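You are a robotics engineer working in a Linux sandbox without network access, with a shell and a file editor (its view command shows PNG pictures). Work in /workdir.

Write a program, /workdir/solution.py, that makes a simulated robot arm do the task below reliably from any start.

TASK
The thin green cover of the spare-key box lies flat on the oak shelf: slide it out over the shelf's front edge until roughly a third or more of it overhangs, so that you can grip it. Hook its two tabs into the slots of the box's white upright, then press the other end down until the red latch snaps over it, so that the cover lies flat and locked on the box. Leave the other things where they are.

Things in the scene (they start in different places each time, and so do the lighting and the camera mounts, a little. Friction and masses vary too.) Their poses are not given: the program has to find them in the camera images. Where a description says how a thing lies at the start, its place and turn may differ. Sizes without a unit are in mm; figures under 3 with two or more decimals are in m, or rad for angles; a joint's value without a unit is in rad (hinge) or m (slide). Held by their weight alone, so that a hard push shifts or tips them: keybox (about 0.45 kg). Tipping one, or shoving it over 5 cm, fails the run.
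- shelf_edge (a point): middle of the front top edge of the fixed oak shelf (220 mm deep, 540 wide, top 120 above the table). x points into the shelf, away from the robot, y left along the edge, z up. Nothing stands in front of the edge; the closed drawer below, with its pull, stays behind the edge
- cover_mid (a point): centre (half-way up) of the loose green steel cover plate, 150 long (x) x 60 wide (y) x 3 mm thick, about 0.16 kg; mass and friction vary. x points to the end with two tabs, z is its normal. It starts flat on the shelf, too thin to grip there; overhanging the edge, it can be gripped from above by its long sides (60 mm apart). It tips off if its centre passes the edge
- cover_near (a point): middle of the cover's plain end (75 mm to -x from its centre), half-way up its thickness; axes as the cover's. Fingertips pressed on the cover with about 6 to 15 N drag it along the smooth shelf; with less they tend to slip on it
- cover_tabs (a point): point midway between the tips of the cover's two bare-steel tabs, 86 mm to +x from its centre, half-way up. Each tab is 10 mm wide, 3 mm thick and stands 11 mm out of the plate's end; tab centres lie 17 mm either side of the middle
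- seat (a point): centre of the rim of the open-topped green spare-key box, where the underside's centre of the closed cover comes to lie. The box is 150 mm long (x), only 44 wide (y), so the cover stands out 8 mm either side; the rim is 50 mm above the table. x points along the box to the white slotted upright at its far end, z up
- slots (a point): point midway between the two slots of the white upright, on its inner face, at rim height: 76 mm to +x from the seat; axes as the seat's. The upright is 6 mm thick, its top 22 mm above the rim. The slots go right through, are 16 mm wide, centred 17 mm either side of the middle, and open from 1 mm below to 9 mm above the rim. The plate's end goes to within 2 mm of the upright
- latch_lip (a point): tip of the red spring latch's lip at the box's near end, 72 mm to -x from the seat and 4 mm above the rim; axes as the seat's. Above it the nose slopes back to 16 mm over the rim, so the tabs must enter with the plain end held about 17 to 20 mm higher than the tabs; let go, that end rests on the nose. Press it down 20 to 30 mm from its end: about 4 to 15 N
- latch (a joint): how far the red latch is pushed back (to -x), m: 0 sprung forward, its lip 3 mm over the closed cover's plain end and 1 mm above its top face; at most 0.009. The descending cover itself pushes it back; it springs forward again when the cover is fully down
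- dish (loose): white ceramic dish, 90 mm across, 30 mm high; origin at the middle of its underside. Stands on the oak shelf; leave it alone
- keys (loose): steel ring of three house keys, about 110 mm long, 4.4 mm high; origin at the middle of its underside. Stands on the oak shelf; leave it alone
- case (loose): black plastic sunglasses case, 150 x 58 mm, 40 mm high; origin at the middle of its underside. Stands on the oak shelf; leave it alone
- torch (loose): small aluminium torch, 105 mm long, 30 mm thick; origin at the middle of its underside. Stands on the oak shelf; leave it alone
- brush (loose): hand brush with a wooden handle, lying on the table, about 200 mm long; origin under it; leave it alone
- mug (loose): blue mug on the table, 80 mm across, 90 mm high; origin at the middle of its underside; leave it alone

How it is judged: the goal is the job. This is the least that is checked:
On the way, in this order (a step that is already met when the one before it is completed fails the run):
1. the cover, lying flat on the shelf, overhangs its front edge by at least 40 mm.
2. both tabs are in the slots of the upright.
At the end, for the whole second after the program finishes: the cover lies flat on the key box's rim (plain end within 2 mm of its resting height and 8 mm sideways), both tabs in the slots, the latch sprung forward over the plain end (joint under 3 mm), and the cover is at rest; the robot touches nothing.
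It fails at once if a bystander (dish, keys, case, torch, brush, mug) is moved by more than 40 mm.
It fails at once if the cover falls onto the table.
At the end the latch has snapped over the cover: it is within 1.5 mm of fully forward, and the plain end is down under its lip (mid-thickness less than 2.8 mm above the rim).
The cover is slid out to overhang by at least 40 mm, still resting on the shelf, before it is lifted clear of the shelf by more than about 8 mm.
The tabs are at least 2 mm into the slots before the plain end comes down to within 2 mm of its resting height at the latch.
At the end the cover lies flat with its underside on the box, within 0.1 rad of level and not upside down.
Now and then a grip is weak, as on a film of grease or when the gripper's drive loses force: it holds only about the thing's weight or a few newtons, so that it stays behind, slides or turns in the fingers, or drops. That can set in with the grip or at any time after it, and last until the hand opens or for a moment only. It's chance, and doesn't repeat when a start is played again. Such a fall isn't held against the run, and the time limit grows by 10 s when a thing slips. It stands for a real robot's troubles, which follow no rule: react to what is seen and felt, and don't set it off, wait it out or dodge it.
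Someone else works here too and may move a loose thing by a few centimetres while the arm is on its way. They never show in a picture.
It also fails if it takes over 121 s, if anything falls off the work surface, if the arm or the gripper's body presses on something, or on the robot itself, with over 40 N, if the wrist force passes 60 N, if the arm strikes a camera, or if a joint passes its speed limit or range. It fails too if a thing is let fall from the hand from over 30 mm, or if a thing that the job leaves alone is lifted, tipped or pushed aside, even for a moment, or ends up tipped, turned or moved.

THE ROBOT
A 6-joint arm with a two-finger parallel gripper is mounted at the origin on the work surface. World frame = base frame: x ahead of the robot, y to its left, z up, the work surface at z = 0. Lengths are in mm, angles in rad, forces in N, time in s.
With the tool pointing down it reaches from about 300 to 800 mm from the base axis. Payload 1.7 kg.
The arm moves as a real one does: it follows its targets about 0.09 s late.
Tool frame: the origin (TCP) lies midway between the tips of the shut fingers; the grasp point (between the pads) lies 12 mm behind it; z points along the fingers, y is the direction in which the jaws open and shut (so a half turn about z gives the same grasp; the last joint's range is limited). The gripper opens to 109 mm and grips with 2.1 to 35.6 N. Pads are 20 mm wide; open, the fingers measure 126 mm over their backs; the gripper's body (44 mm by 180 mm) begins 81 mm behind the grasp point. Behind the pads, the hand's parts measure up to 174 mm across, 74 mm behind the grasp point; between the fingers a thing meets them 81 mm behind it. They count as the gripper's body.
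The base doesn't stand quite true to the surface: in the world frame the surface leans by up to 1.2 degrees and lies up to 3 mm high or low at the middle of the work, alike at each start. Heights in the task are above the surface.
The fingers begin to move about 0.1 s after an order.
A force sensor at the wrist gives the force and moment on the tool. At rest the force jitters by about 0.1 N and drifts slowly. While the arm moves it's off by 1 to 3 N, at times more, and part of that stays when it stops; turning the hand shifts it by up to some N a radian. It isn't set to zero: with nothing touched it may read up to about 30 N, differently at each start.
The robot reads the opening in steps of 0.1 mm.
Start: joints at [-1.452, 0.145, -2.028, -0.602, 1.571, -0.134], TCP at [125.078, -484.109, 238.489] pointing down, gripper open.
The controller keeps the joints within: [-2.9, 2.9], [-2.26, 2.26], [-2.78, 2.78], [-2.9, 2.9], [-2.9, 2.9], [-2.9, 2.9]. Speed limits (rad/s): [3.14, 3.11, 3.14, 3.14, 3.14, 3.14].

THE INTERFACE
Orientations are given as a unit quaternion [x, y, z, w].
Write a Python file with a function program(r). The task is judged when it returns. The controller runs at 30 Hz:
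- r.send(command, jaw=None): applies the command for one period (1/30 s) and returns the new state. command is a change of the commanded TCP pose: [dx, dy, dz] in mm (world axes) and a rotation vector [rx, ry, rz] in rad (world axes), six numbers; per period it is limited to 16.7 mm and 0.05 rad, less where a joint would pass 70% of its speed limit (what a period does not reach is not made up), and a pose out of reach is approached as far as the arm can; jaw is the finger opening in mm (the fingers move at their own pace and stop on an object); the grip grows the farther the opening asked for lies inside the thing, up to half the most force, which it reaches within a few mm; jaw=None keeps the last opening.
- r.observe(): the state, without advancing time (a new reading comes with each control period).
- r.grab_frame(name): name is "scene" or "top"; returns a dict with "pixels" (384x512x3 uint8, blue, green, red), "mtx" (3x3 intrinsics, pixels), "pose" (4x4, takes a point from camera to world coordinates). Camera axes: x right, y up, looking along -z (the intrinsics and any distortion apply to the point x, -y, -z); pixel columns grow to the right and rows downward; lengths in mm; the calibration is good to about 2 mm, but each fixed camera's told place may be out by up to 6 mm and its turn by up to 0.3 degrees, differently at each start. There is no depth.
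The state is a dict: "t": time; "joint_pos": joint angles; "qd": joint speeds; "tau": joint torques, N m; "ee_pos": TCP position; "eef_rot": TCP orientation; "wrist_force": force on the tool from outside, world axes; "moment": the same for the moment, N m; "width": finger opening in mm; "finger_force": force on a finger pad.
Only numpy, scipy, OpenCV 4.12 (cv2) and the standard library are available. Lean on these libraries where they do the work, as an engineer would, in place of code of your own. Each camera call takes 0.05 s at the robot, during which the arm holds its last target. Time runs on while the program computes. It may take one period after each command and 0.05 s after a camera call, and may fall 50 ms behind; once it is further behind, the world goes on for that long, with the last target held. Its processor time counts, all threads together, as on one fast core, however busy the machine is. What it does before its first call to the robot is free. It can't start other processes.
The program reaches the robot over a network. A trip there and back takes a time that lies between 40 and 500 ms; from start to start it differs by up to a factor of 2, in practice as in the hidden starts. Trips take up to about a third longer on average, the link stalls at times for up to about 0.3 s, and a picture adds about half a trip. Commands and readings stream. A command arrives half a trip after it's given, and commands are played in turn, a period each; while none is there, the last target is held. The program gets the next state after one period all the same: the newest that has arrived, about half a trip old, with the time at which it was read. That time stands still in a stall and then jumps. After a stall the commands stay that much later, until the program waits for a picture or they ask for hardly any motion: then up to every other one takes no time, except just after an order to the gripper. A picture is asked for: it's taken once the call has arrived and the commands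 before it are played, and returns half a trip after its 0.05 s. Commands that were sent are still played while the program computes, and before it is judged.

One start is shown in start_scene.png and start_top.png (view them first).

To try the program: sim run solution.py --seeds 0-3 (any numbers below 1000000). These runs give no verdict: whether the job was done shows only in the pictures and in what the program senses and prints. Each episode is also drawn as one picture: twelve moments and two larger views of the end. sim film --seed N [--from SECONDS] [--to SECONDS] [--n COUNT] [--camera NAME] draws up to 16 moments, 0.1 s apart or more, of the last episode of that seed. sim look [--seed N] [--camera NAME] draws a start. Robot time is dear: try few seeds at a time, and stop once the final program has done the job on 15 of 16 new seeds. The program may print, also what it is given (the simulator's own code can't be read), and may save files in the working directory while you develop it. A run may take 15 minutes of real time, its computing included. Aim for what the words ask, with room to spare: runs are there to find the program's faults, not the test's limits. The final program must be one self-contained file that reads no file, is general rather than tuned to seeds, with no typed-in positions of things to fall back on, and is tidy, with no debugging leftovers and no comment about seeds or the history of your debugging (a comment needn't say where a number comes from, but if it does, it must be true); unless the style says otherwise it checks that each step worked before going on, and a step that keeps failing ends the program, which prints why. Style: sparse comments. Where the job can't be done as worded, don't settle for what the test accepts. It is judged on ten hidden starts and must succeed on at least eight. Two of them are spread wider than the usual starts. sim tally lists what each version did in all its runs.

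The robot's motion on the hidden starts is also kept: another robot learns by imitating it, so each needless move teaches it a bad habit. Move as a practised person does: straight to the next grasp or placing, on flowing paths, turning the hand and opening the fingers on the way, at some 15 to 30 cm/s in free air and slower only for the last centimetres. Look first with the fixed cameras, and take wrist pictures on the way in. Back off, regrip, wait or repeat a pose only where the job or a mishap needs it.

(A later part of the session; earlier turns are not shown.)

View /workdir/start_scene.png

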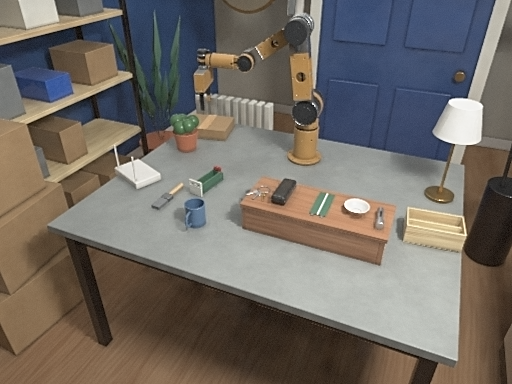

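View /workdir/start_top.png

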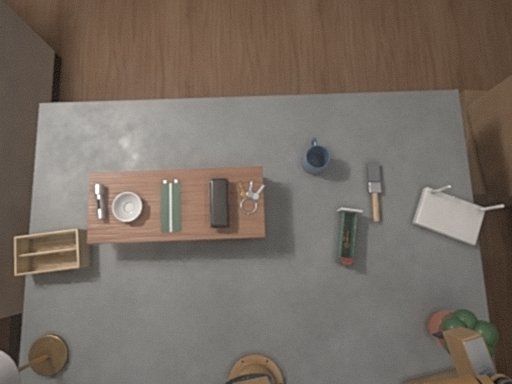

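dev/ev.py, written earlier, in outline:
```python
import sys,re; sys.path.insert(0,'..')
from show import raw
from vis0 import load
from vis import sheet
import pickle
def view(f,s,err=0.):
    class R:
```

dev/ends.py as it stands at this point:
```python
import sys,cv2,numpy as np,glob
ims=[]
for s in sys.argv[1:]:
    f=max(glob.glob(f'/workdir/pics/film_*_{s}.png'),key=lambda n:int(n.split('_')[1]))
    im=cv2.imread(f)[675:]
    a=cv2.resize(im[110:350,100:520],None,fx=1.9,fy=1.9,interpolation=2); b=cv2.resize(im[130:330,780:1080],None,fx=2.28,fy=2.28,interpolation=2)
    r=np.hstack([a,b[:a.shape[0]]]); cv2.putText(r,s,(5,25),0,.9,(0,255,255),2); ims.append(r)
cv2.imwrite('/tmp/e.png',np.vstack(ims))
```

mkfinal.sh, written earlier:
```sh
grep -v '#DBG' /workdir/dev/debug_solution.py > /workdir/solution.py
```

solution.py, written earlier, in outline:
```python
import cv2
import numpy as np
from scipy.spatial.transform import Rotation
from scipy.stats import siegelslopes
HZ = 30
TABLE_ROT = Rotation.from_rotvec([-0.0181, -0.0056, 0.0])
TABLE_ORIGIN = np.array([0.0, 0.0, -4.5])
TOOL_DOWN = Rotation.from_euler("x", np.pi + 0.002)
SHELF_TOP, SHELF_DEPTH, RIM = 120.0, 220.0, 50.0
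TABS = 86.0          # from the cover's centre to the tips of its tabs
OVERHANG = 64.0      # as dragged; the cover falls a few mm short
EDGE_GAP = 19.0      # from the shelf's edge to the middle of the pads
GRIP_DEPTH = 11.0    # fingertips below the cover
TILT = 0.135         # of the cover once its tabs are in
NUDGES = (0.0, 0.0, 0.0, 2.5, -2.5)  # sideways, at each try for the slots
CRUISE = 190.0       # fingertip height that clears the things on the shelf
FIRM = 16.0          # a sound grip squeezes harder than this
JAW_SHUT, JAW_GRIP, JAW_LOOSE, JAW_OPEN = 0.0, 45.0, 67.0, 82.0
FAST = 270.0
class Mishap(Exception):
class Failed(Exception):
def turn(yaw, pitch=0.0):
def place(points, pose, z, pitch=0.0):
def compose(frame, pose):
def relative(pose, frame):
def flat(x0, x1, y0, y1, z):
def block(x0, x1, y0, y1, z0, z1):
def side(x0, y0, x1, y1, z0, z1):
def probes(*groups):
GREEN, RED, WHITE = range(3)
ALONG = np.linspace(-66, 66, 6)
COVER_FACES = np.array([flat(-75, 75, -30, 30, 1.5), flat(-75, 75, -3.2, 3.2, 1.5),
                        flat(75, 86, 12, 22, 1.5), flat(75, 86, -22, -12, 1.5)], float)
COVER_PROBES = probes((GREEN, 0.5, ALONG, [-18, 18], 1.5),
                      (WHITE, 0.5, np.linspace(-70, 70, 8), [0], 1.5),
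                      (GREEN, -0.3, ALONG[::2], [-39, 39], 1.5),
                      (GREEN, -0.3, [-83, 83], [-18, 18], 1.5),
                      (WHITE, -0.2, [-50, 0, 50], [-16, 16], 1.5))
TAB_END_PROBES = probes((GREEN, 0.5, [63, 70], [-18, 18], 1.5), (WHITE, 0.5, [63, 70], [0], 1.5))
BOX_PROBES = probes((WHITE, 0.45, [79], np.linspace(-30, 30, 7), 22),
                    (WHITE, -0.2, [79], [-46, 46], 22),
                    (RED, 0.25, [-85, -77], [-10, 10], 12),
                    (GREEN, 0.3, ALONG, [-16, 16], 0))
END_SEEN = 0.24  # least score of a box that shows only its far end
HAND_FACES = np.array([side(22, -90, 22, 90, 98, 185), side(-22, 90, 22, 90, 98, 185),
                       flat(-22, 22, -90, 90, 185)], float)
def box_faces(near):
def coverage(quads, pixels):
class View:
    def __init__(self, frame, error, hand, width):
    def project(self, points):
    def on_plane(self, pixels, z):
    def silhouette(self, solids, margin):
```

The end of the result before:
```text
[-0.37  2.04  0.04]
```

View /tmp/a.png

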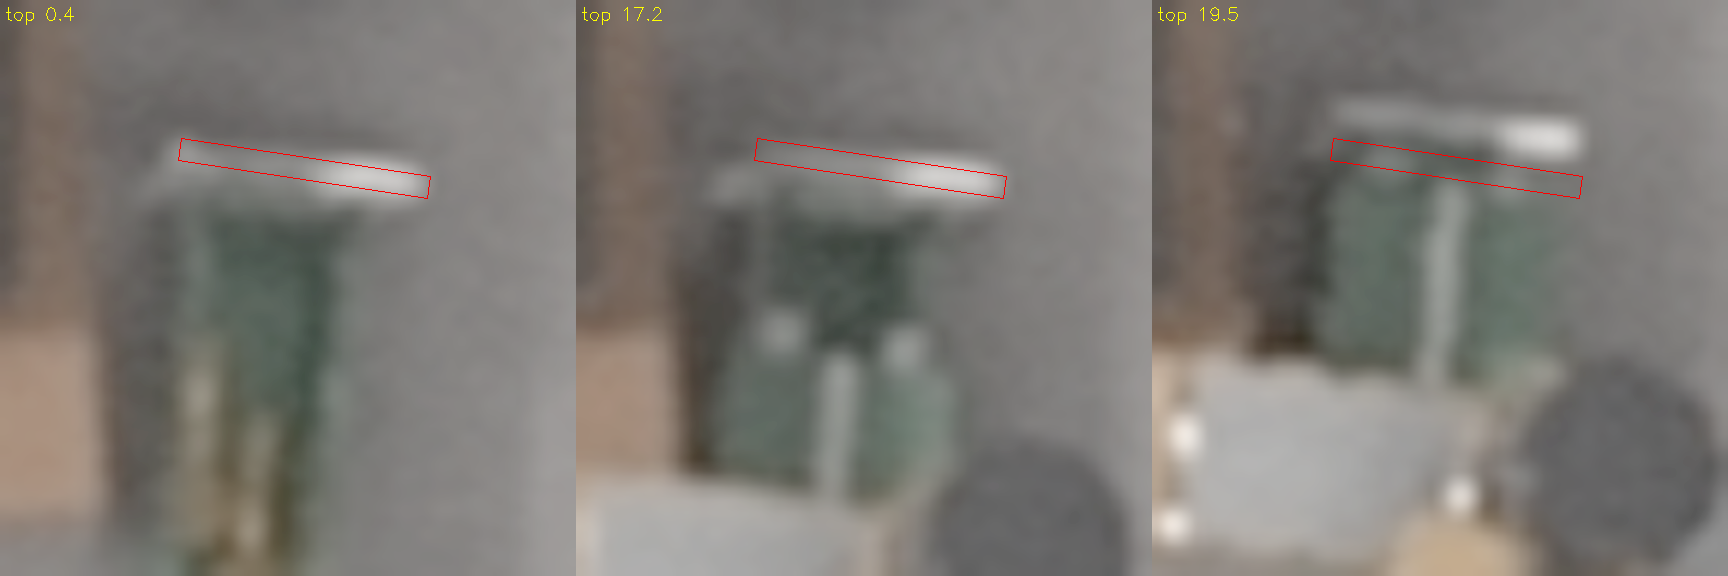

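```bash
cd /workdir && sh dev/mkfinal.sh && cd dev && cat > shade.py <<'E'
from ev import *
import solution as S
s0=pickle.load(open('../data/cap0.pkl','rb'))['s']
D=load(); T=np.mean([d['top']['pose'] for d in D],0); T[:3,:3]=Rotation.from_matrix(T[:3,:3]).as_matrix()
P=pickle.load(open('../data/poses.pkl','rb'));old=S.box_faces
def split(n):
    def f(near):
        F=old(near);e=np.linspace(-34,34,n+1)
        return np.concatenate([F[:-1],[flat(76,82,a,b,22) for a,b in zip(e,e[1:])]])
    return f
R=[];ims=[]
for sd,(c,b,e) in enumerate(P):
    f=dict(D[0]['top'],pose=T,pixels=cv2.imread(f'../data/look_top_{sd}.png'));row=[sd]
    for fn in (old,split(3),split(6)):
        S.box_faces=fn;a,v=view(f,s0)
        full=v.fit_box(v.fit_box(b));v.hidden|=v.silhouette(place([block(-120,30,-45,45,-50,0)],full,RIM),0)
        row+=[relative(slots(full),slots(b))[1],relative(slots(v.fit_box(full)),slots(full))[1]]
    px=v.project(place([[79,y,22] for y in np.linspace(-28,28,9)],b,RIM)).astype('f4');g=cv2.remap(v.image,px[None],None,1).mean(2)[0]
    R.append(row+[g.max()/g.min()])
R=np.array(R);print('sd | full,enderr x (1,3,6) | contrast');print(R[np.argsort(-R[:,-1])[:14]]);ok=R[:,-1]<1.15;print(ok.sum(),R[ok].mean(0),R[ok].std(0),sep='\n')
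E
python3 shade.py
```

```text
sd | full,enderr x (1,3,6) | contrast
[[120.    -0.31   1.53  -0.31   1.53  -0.31   1.53   2.14]
 [112.    -0.13  -0.66  -0.13  -0.66  -0.13  -0.66   1.55]
 [ 59.     0.02   0.81   0.02   0.81   0.02   0.81   1.47]
 [138.    -0.     0.51  -0.     0.51  -0.     0.51   1.39]
 [ 89.     0.47  -0.87   0.47  -0.87   0.47  -0.87   1.38]
 [ 27.     0.11  -0.19   0.11  -0.19   0.11  -0.19   1.37]
 [ 22.    -0.07  -0.21  -0.07  -0.21  -0.07  -0.21   1.36]
 [121.    -0.06   0.11  -0.06   0.11  -0.06   0.11   1.35]
 [ 46.     0.1    0.01   0.1    0.01   0.1    0.01   1.33]
 [139.     0.21  -0.07   0.21  -0.07   0.21  -0.07   1.33]
 [ 88.     0.03   1.05   0.03   1.05   0.03   1.05   1.31]
 [  8.     0.05   0.54   0.05   0.54   0.05   0.54   1.31]
 [ 28.    -0.06  -1.08  -0.06  -1.08  -0.06  -1.08   1.3 ]
 [ 90.     0.02   0.45   0.02   0.45   0.02   0.45   1.3 ]]
117
[67.91 -0.06  0.03 -0.06  0.03 -0.06  0.03  1.07]
[40.    0.11  0.61  0.11  0.61  0.11  0.61  0.03]
```

```bash
cd /workdir && sh dev/mkfinal.sh; python3 -m pyflakes solution.py; awk 'length>120{print FNR": "length}' solution.py; grep -n "DBG\|seed" solution.py; md5sum solution.py
sim run solution.py --seeds 500-507 | grep -v "drawn\|printed:" && python3 dev/ends.py 500 501 502 503 && cp /tmp/e.png /tmp/e1.png && python3 dev/ends.py 504 505 506 507
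```

View /tmp/e1.png

View /tmp/e.png

```text
878191e0e76ce91576f9b322bc0546f7  solution.py
seed 500: ran (23.08 s, 0.35 s of it while the program computed)
  peaks (forces smoothed over 0.04 s; joint_speed as a share of its limit): {'wrist_N': 13.47, 'joint_speed': 0.25}; upsets: ['keybox was moved 22 mm at 13.9 s']
    The cover is latched on the box.
seed 501: ran (22.78 s, 0.21 s of it while the program computed)
  peaks (forces smoothed over 0.04 s; joint_speed as a share of its limit): {'wrist_N': 16.71, 'joint_speed': 0.29}
    The cover is latched on the box.
seed 502: ran (24.58 s, 0.33 s of it while the program computed)
  peaks (forces smoothed over 0.04 s; joint_speed as a share of its limit): {'wrist_N': 15.72, 'joint_speed': 0.27}; upsets: ['keybox was moved 20 mm at 14.2 s']
    The cover is latched on the box.
seed 503: ran (23.22 s, 0.28 s of it while the program computed)
  peaks (forces smoothed over 0.04 s; joint_speed as a share of its limit): {'wrist_N': 15.3, 'joint_speed': 0.32}
    The cover is latched on the box.
seed 504: ran (20.22 s, 0.27 s of it while the program computed)
  peaks (forces smoothed over 0.04 s; joint_speed as a share of its limit): {'wrist_N': 16.1, 'joint_speed': 0.32}
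    The cover is latched on the box.
seed 505: ran (23.24 s, 0.27 s of it while the program computed)
  peaks (forces smoothed over 0.04 s; joint_speed as a share of its limit): {'wrist_N': 16.62, 'joint_speed': 0.28}
    The cover is latched on the box.
seed 506: ran (24.93 s, 0.2 s of it while the program computed)
  peaks (forces smoothed over 0.04 s; joint_speed as a share of its limit): {'wrist_N': 16.33, 'joint_speed': 0.29}; upsets: ['keybox was moved 34 mm at 14.4 s']
    The cover is latched on the box.
seed 507: ran (22.27 s, 0.28 s of it while the program computed)
  peaks (forces smoothed over 0.04 s; joint_speed as a share of its limit): {'wrist_N': 15.73, 'joint_speed': 0.26}
    The cover is latched on the box.
8 run
```

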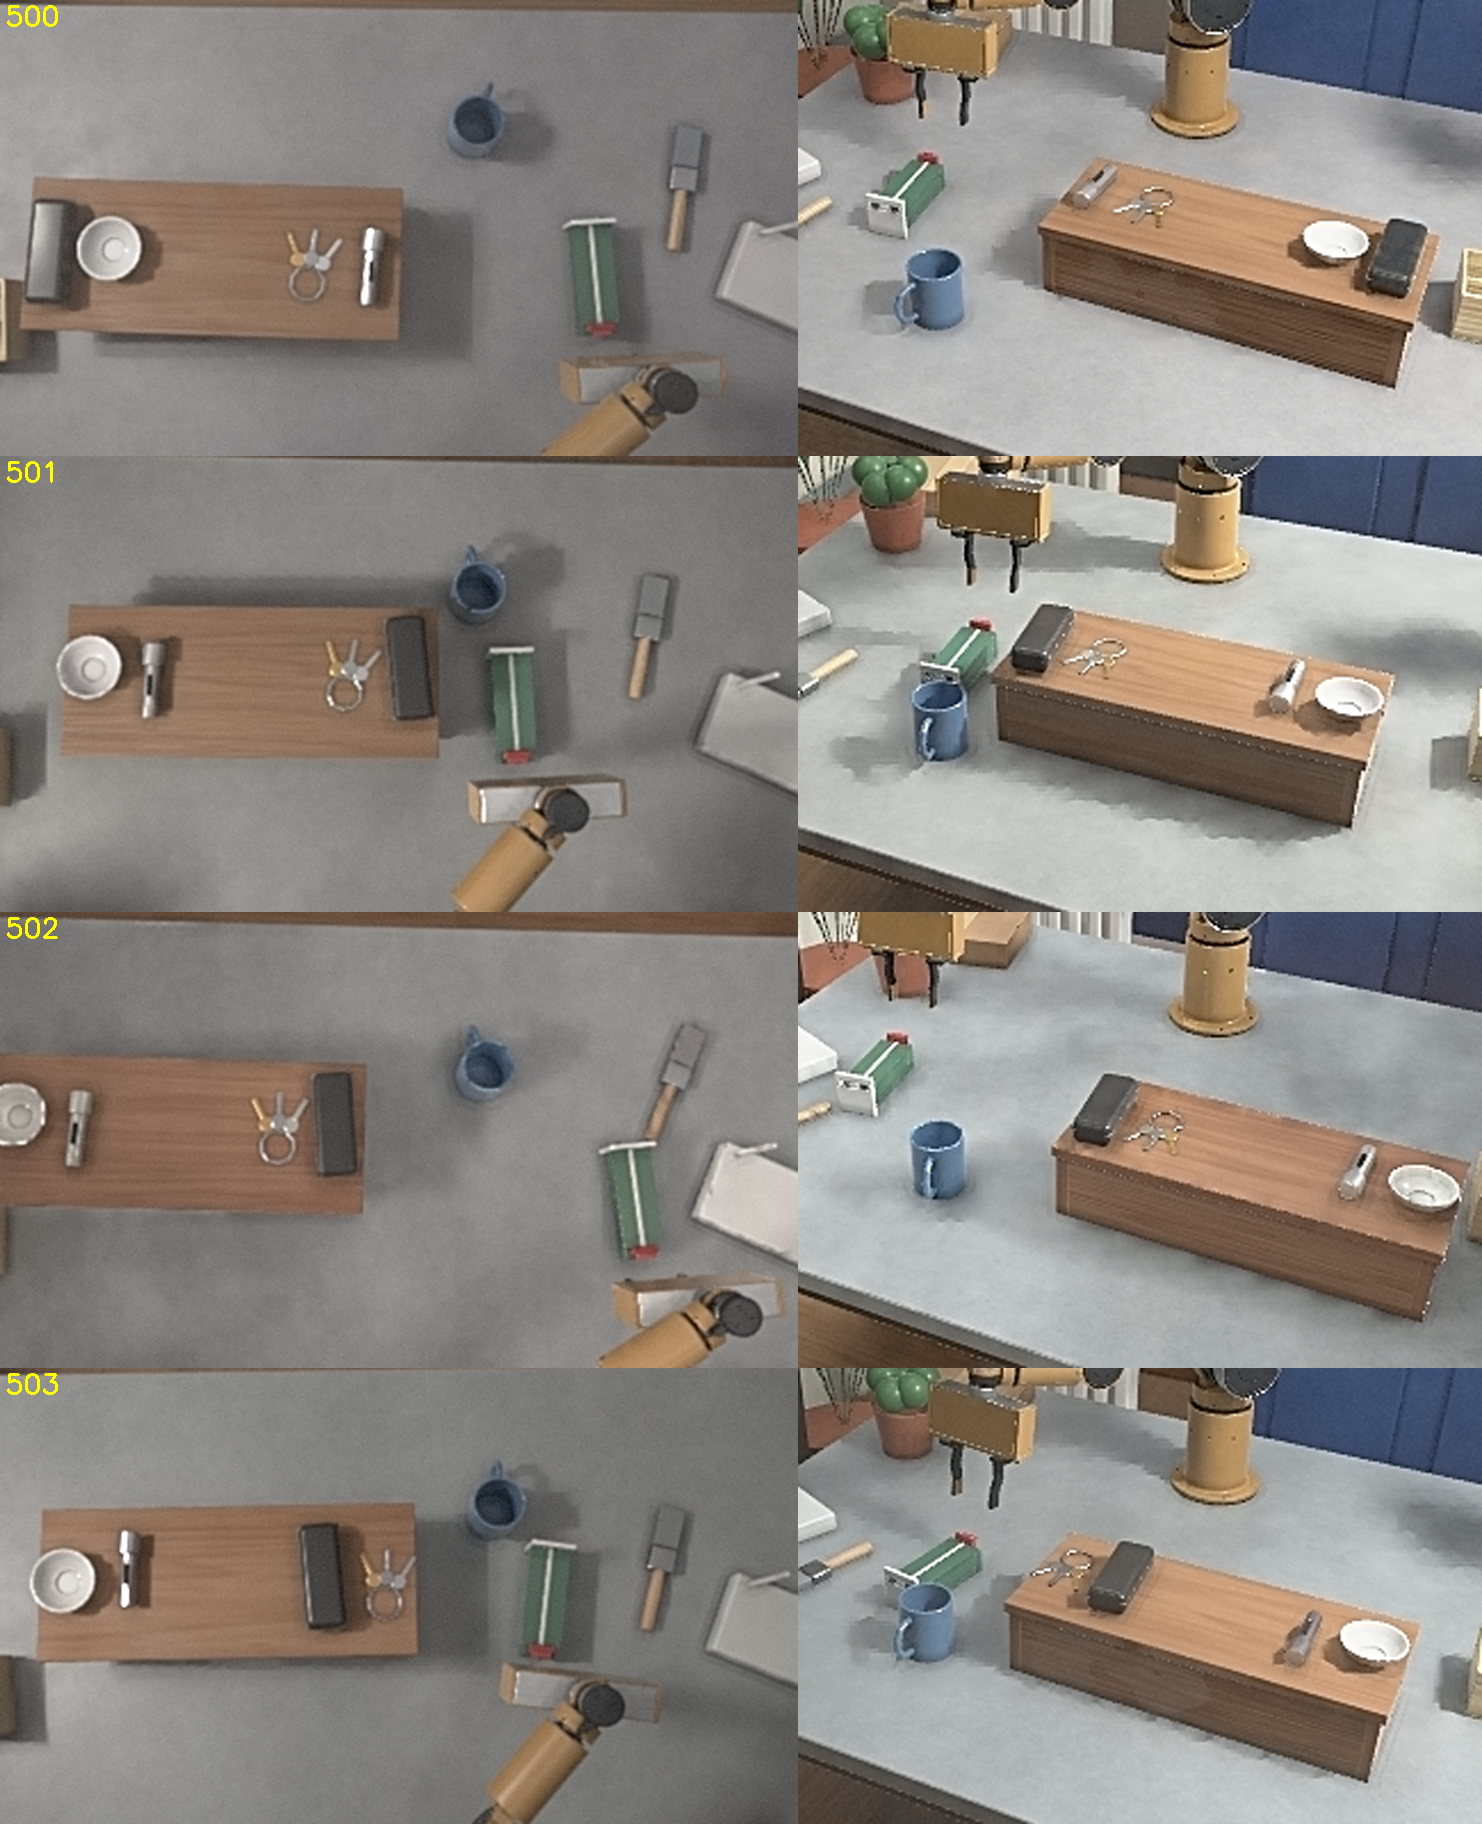

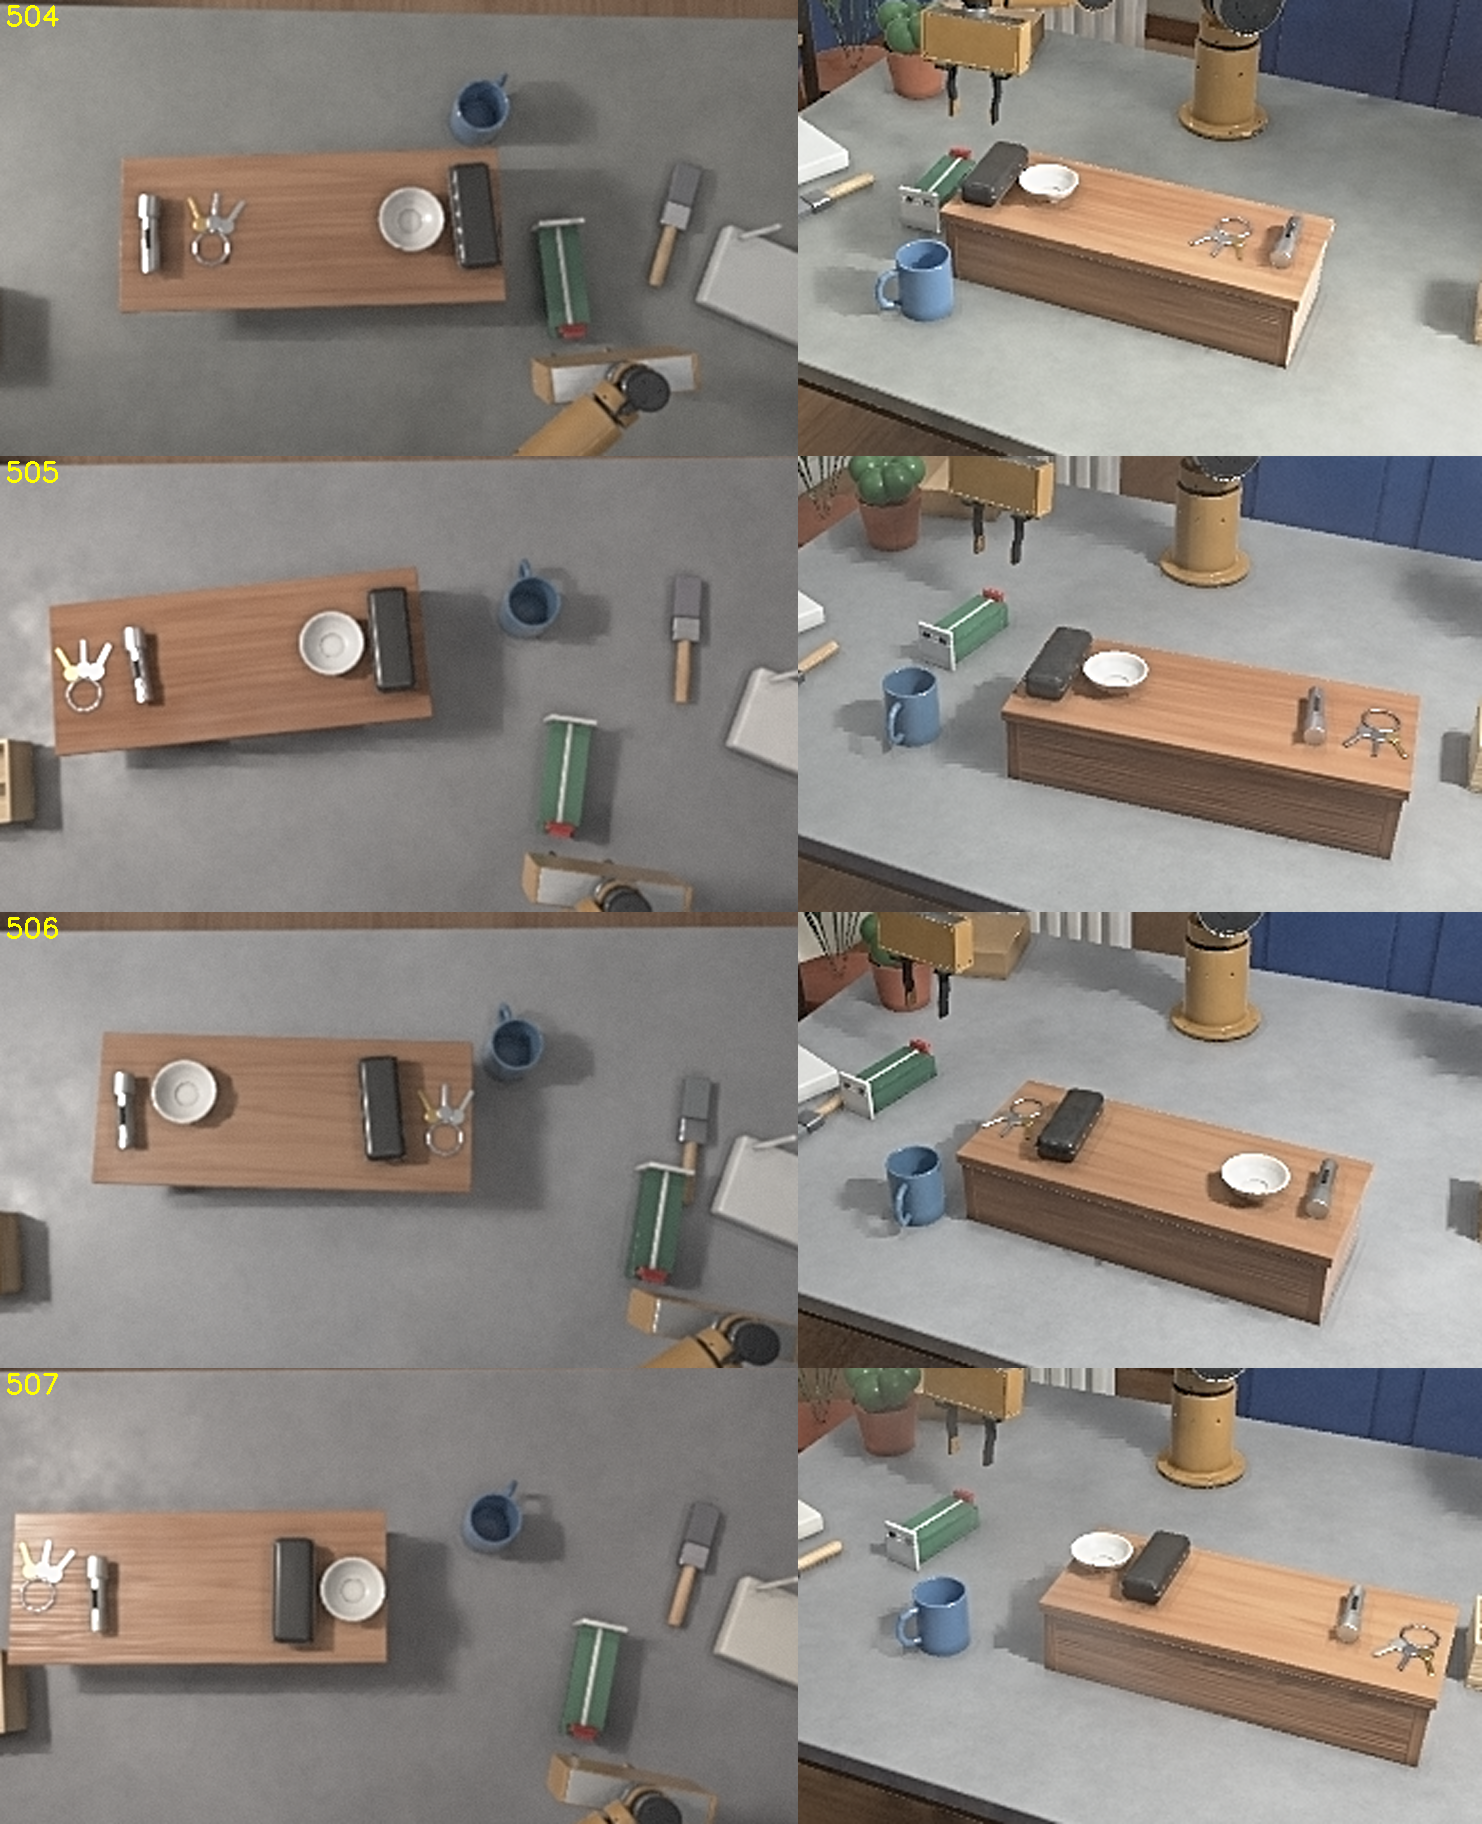

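```bash
cd /workdir && sim run solution.py --seeds 508-515 | grep -v "drawn\|printed:" && python3 dev/ends.py 508 509 510 511 && cp /tmp/e.png /tmp/e1.png && python3 dev/ends.py 512 513 514 515; md5sum solution.py; sim tally | tail -25
```

View /tmp/e1.png

View /tmp/e.png

```text
seed 508: ran (21.42 s, 0.23 s of it while the program computed)
  peaks (forces smoothed over 0.04 s; joint_speed as a share of its limit): {'wrist_N': 16.6, 'joint_speed': 0.33}; upsets: ['keybox was moved 34 mm at 12.3 s']
    The cover is latched on the box.
seed 509: ran (30.69 s, 0.38 s of it while the program computed)
  peaks (forces smoothed over 0.04 s; joint_speed as a share of its limit): {'wrist_N': 17.88, 'joint_speed': 0.36}
    19.2 s: the cover did not come down firmly on the rim
    The cover is latched on the box.
seed 510: ran (21.35 s, 0.29 s of it while the program computed)
  peaks (forces smoothed over 0.04 s; joint_speed as a share of its limit): {'wrist_N': 16.79, 'joint_speed': 0.26}
    The cover is latched on the box.
seed 511: ran (20.8 s, 0.3 s of it while the program computed)
  peaks (forces smoothed over 0.04 s; joint_speed as a share of its limit): {'wrist_N': 15.96, 'joint_speed': 0.3}
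    The cover is latched on the box.
seed 512: ran (23.11 s, 0.24 s of it while the program computed)
  peaks (forces smoothed over 0.04 s; joint_speed as a share of its limit): {'wrist_N': 17.15, 'joint_speed': 0.29}
    The cover is latched on the box.
seed 513: ran (20.22 s, 0.3 s of it while the program computed)
  peaks (forces smoothed over 0.04 s; joint_speed as a share of its limit): {'wrist_N': 15.84, 'joint_speed': 0.27}; upsets: ['keybox was moved 31 mm at 12.1 s']
    The cover is latched on the box.
seed 514: ran (30.77 s, 0.29 s of it while the program computed)
  peaks (forces smoothed over 0.04 s; joint_speed as a share of its limit): {'wrist_N': 17.32, 'joint_speed': 0.28}
    11.6 s: the cover is slipping in the fingers
    The cover is latched on the box.
seed 515: ran (30.88 s, 0.37 s of it while the program computed)
  peaks (forces smoothed over 0.04 s; joint_speed as a share of its limit): {'wrist_N': 18.31, 'joint_speed': 0.29}
    20.7 s: the cover does not lie true on the box
    The cover is latched on the box.
8 run
878191e0e76ce91576f9b322bc0546f7  solution.py
versions 1-22: 57 runs
version 23, dev/logged.py: 1 runs, on seeds 209; peak wrist force 17 N, highest fall 0 mm, largest shift of a thing to be left alone 0 mm
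version 24, dev/logged.py: 1 runs, on seeds 209; peak wrist force 17 N, highest fall 37 mm, largest shift of a thing to be left alone 0 mm
version 25, dev/logged.py: 1 runs, on seeds 209; peak wrist force 17 N, highest fall 0 mm, largest shift of a thing to be left alone 0 mm
version 26, dev/logged.py: 1 runs, on seeds 209; peak wrist force 17 N, highest fall 0 mm, largest shift of a thing to be left alone 0 mm
version 27, solution.py: 6 runs, on seeds 300-305; peak wrist force 17 N, highest fall 1 mm, largest shift of a thing to be left alone 0 mm
version 28, dev/logged.py: 1 runs, on seeds 305; peak wrist force 15 N, highest fall 1 mm, largest shift of a thing to be left alone 0 mm
version 29, dev/logged.py: 1 runs, on seeds 305; peak wrist force 15 N, highest fall 1 mm, largest shift of a thing to be left alone 0 mm
version 30, dev/logged.py: 1 runs, on seeds 305; peak wrist force 17 N, highest fall 0 mm, largest shift of a thing to be left alone 0 mm
version 31, solution.py: 16 runs, on seeds 400-415; peak wrist force 45 N, highest fall 0 mm, largest shift of a thing to be left alone 4 mm
version 32, dev/logged.py: 4 runs, on seeds 405,408-409,412; peak wrist force 45 N, highest fall 0 mm, largest shift of a thing to be left alone 2 mm
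version 33, dev/logged.py: 2 runs, on seeds 120,412; peak wrist force 60 N, highest fall 3 mm, largest shift of a thing to be left alone 0 mm
version 34, solution.py as it stands: 16 runs, on seeds 500-515; peak wrist force 18 N, highest fall 0 mm, largest shift of a thing to be left alone 0 mm
```

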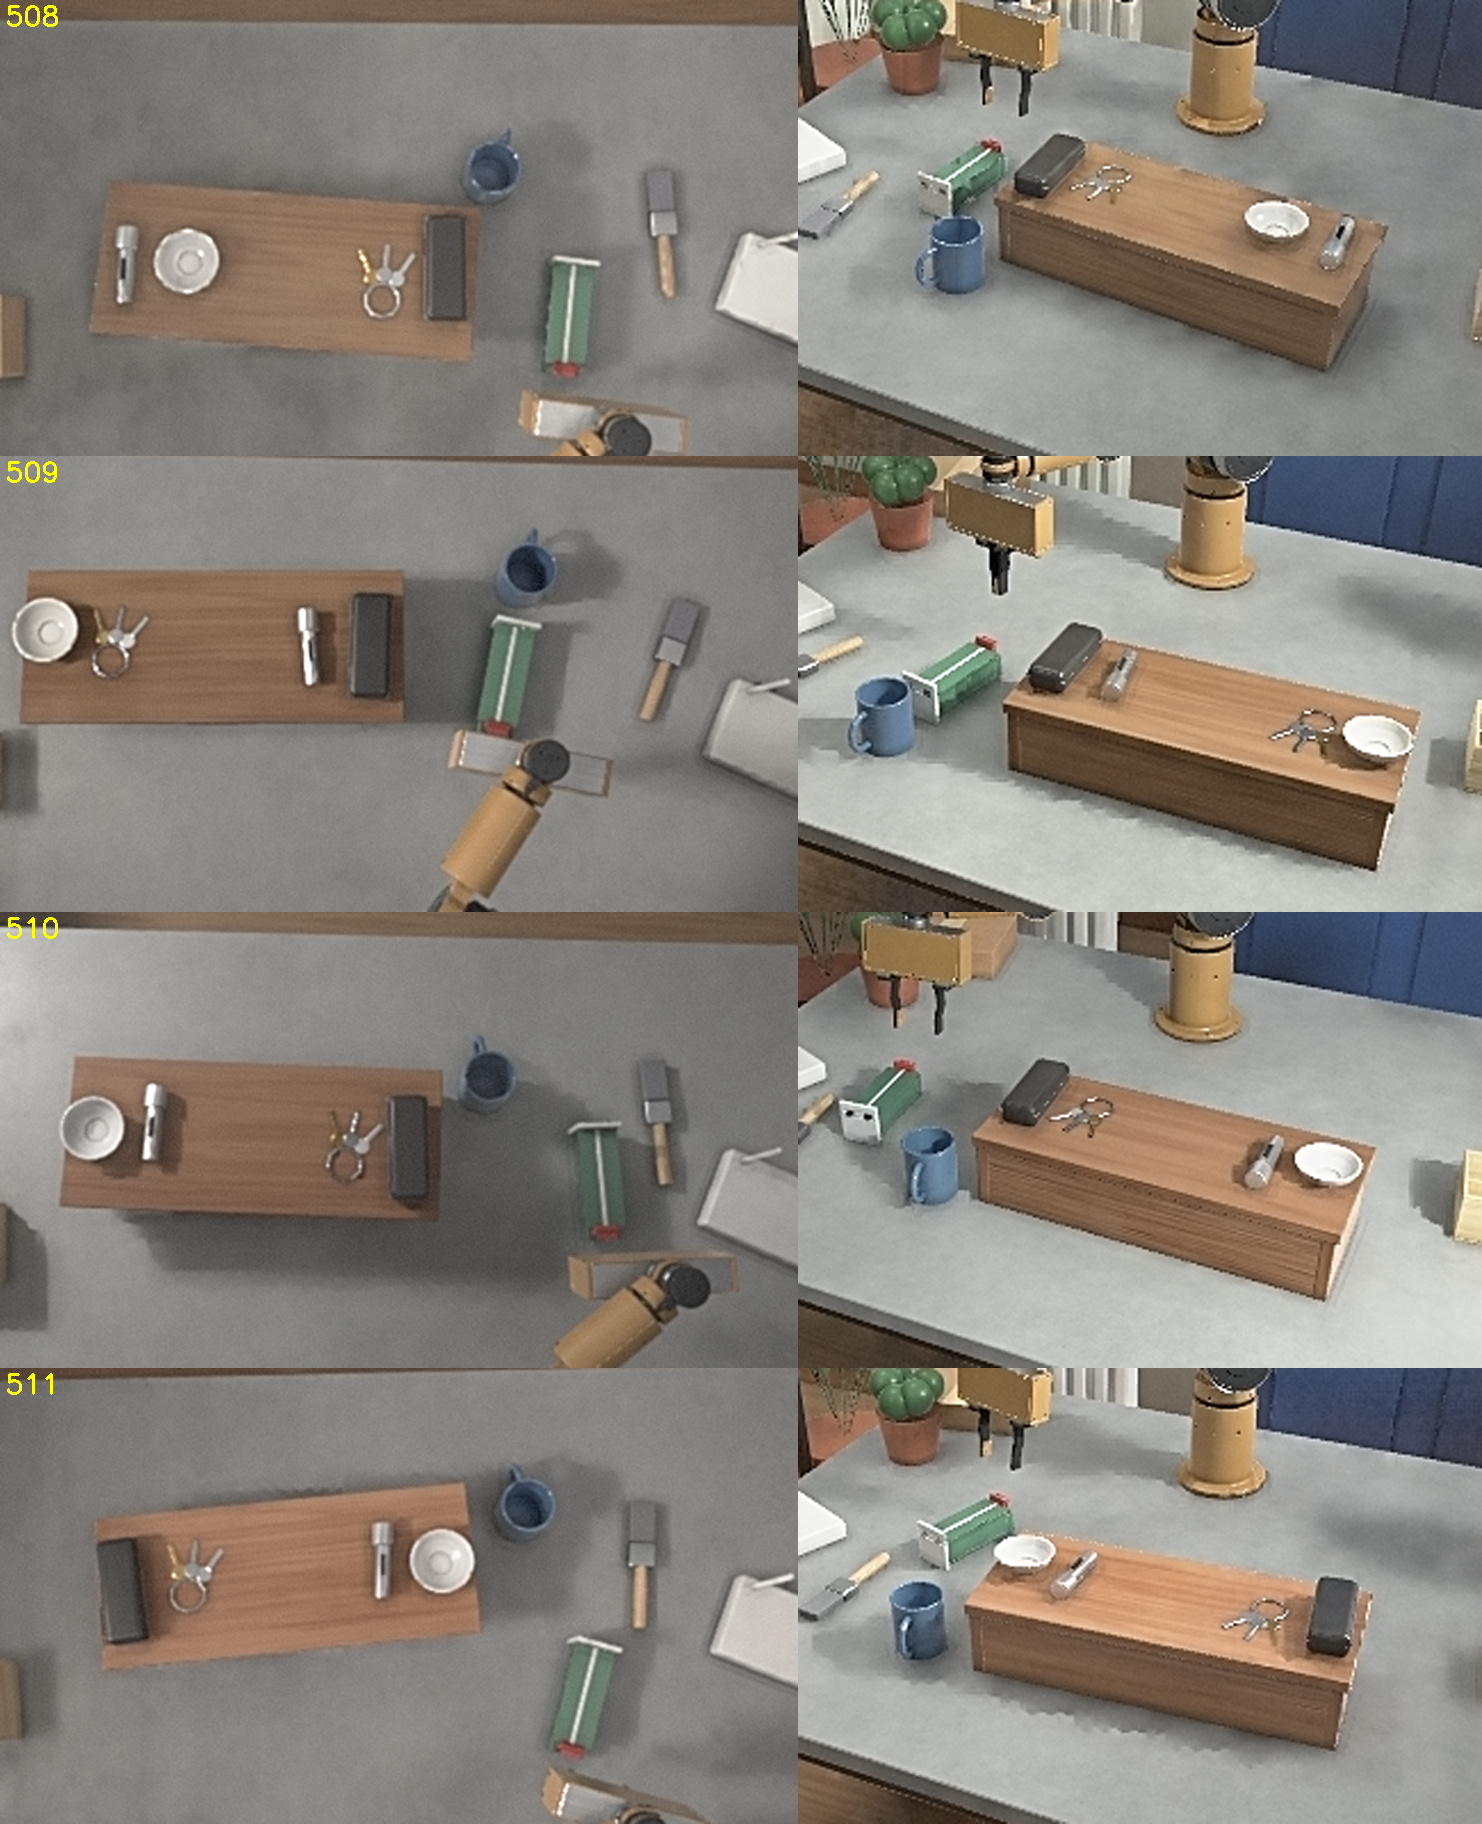

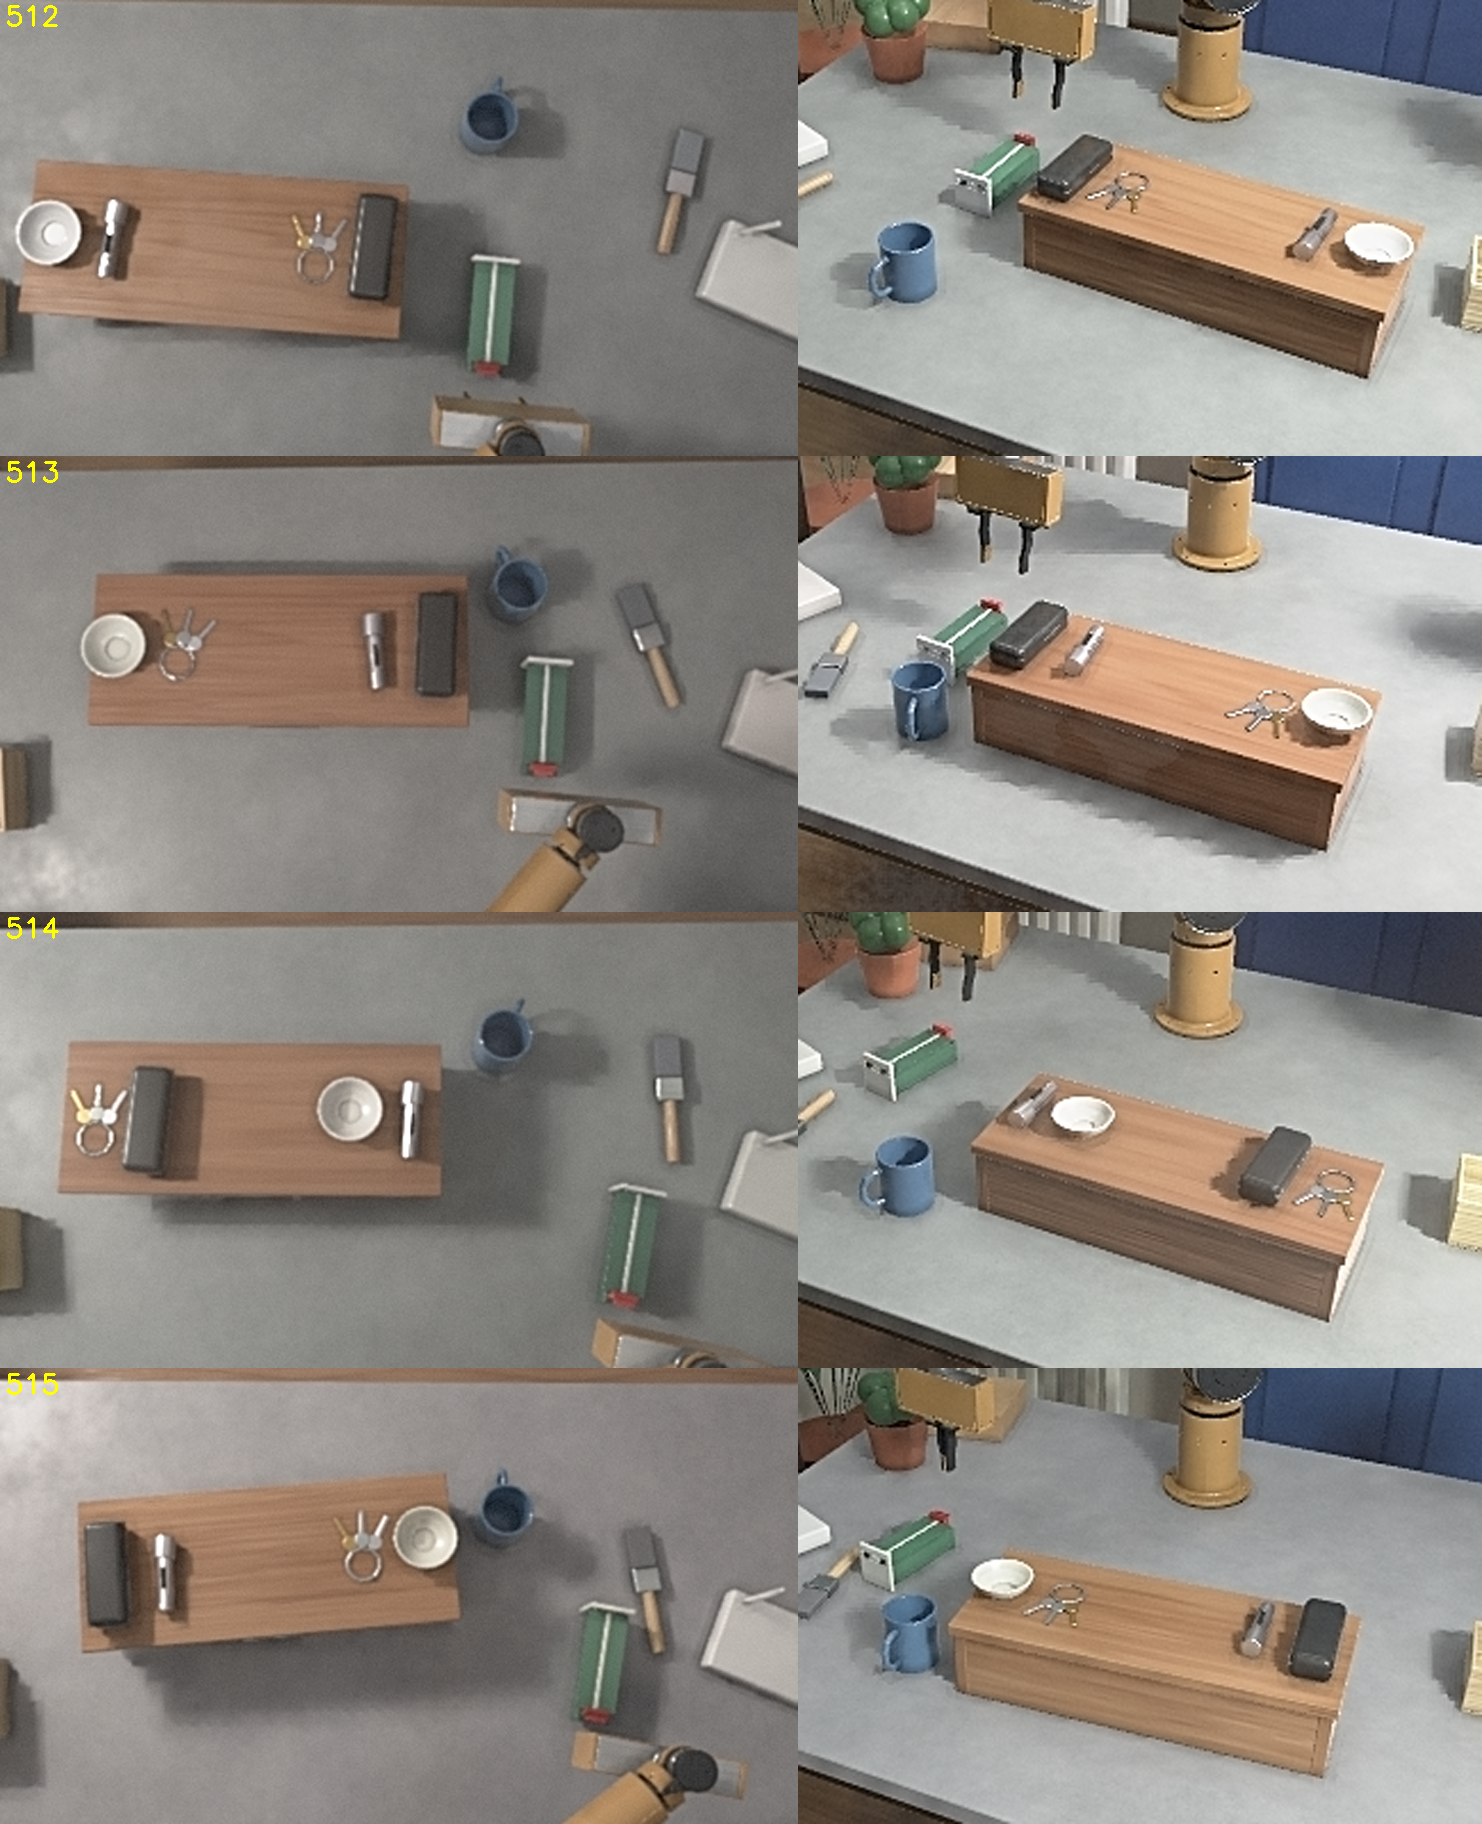

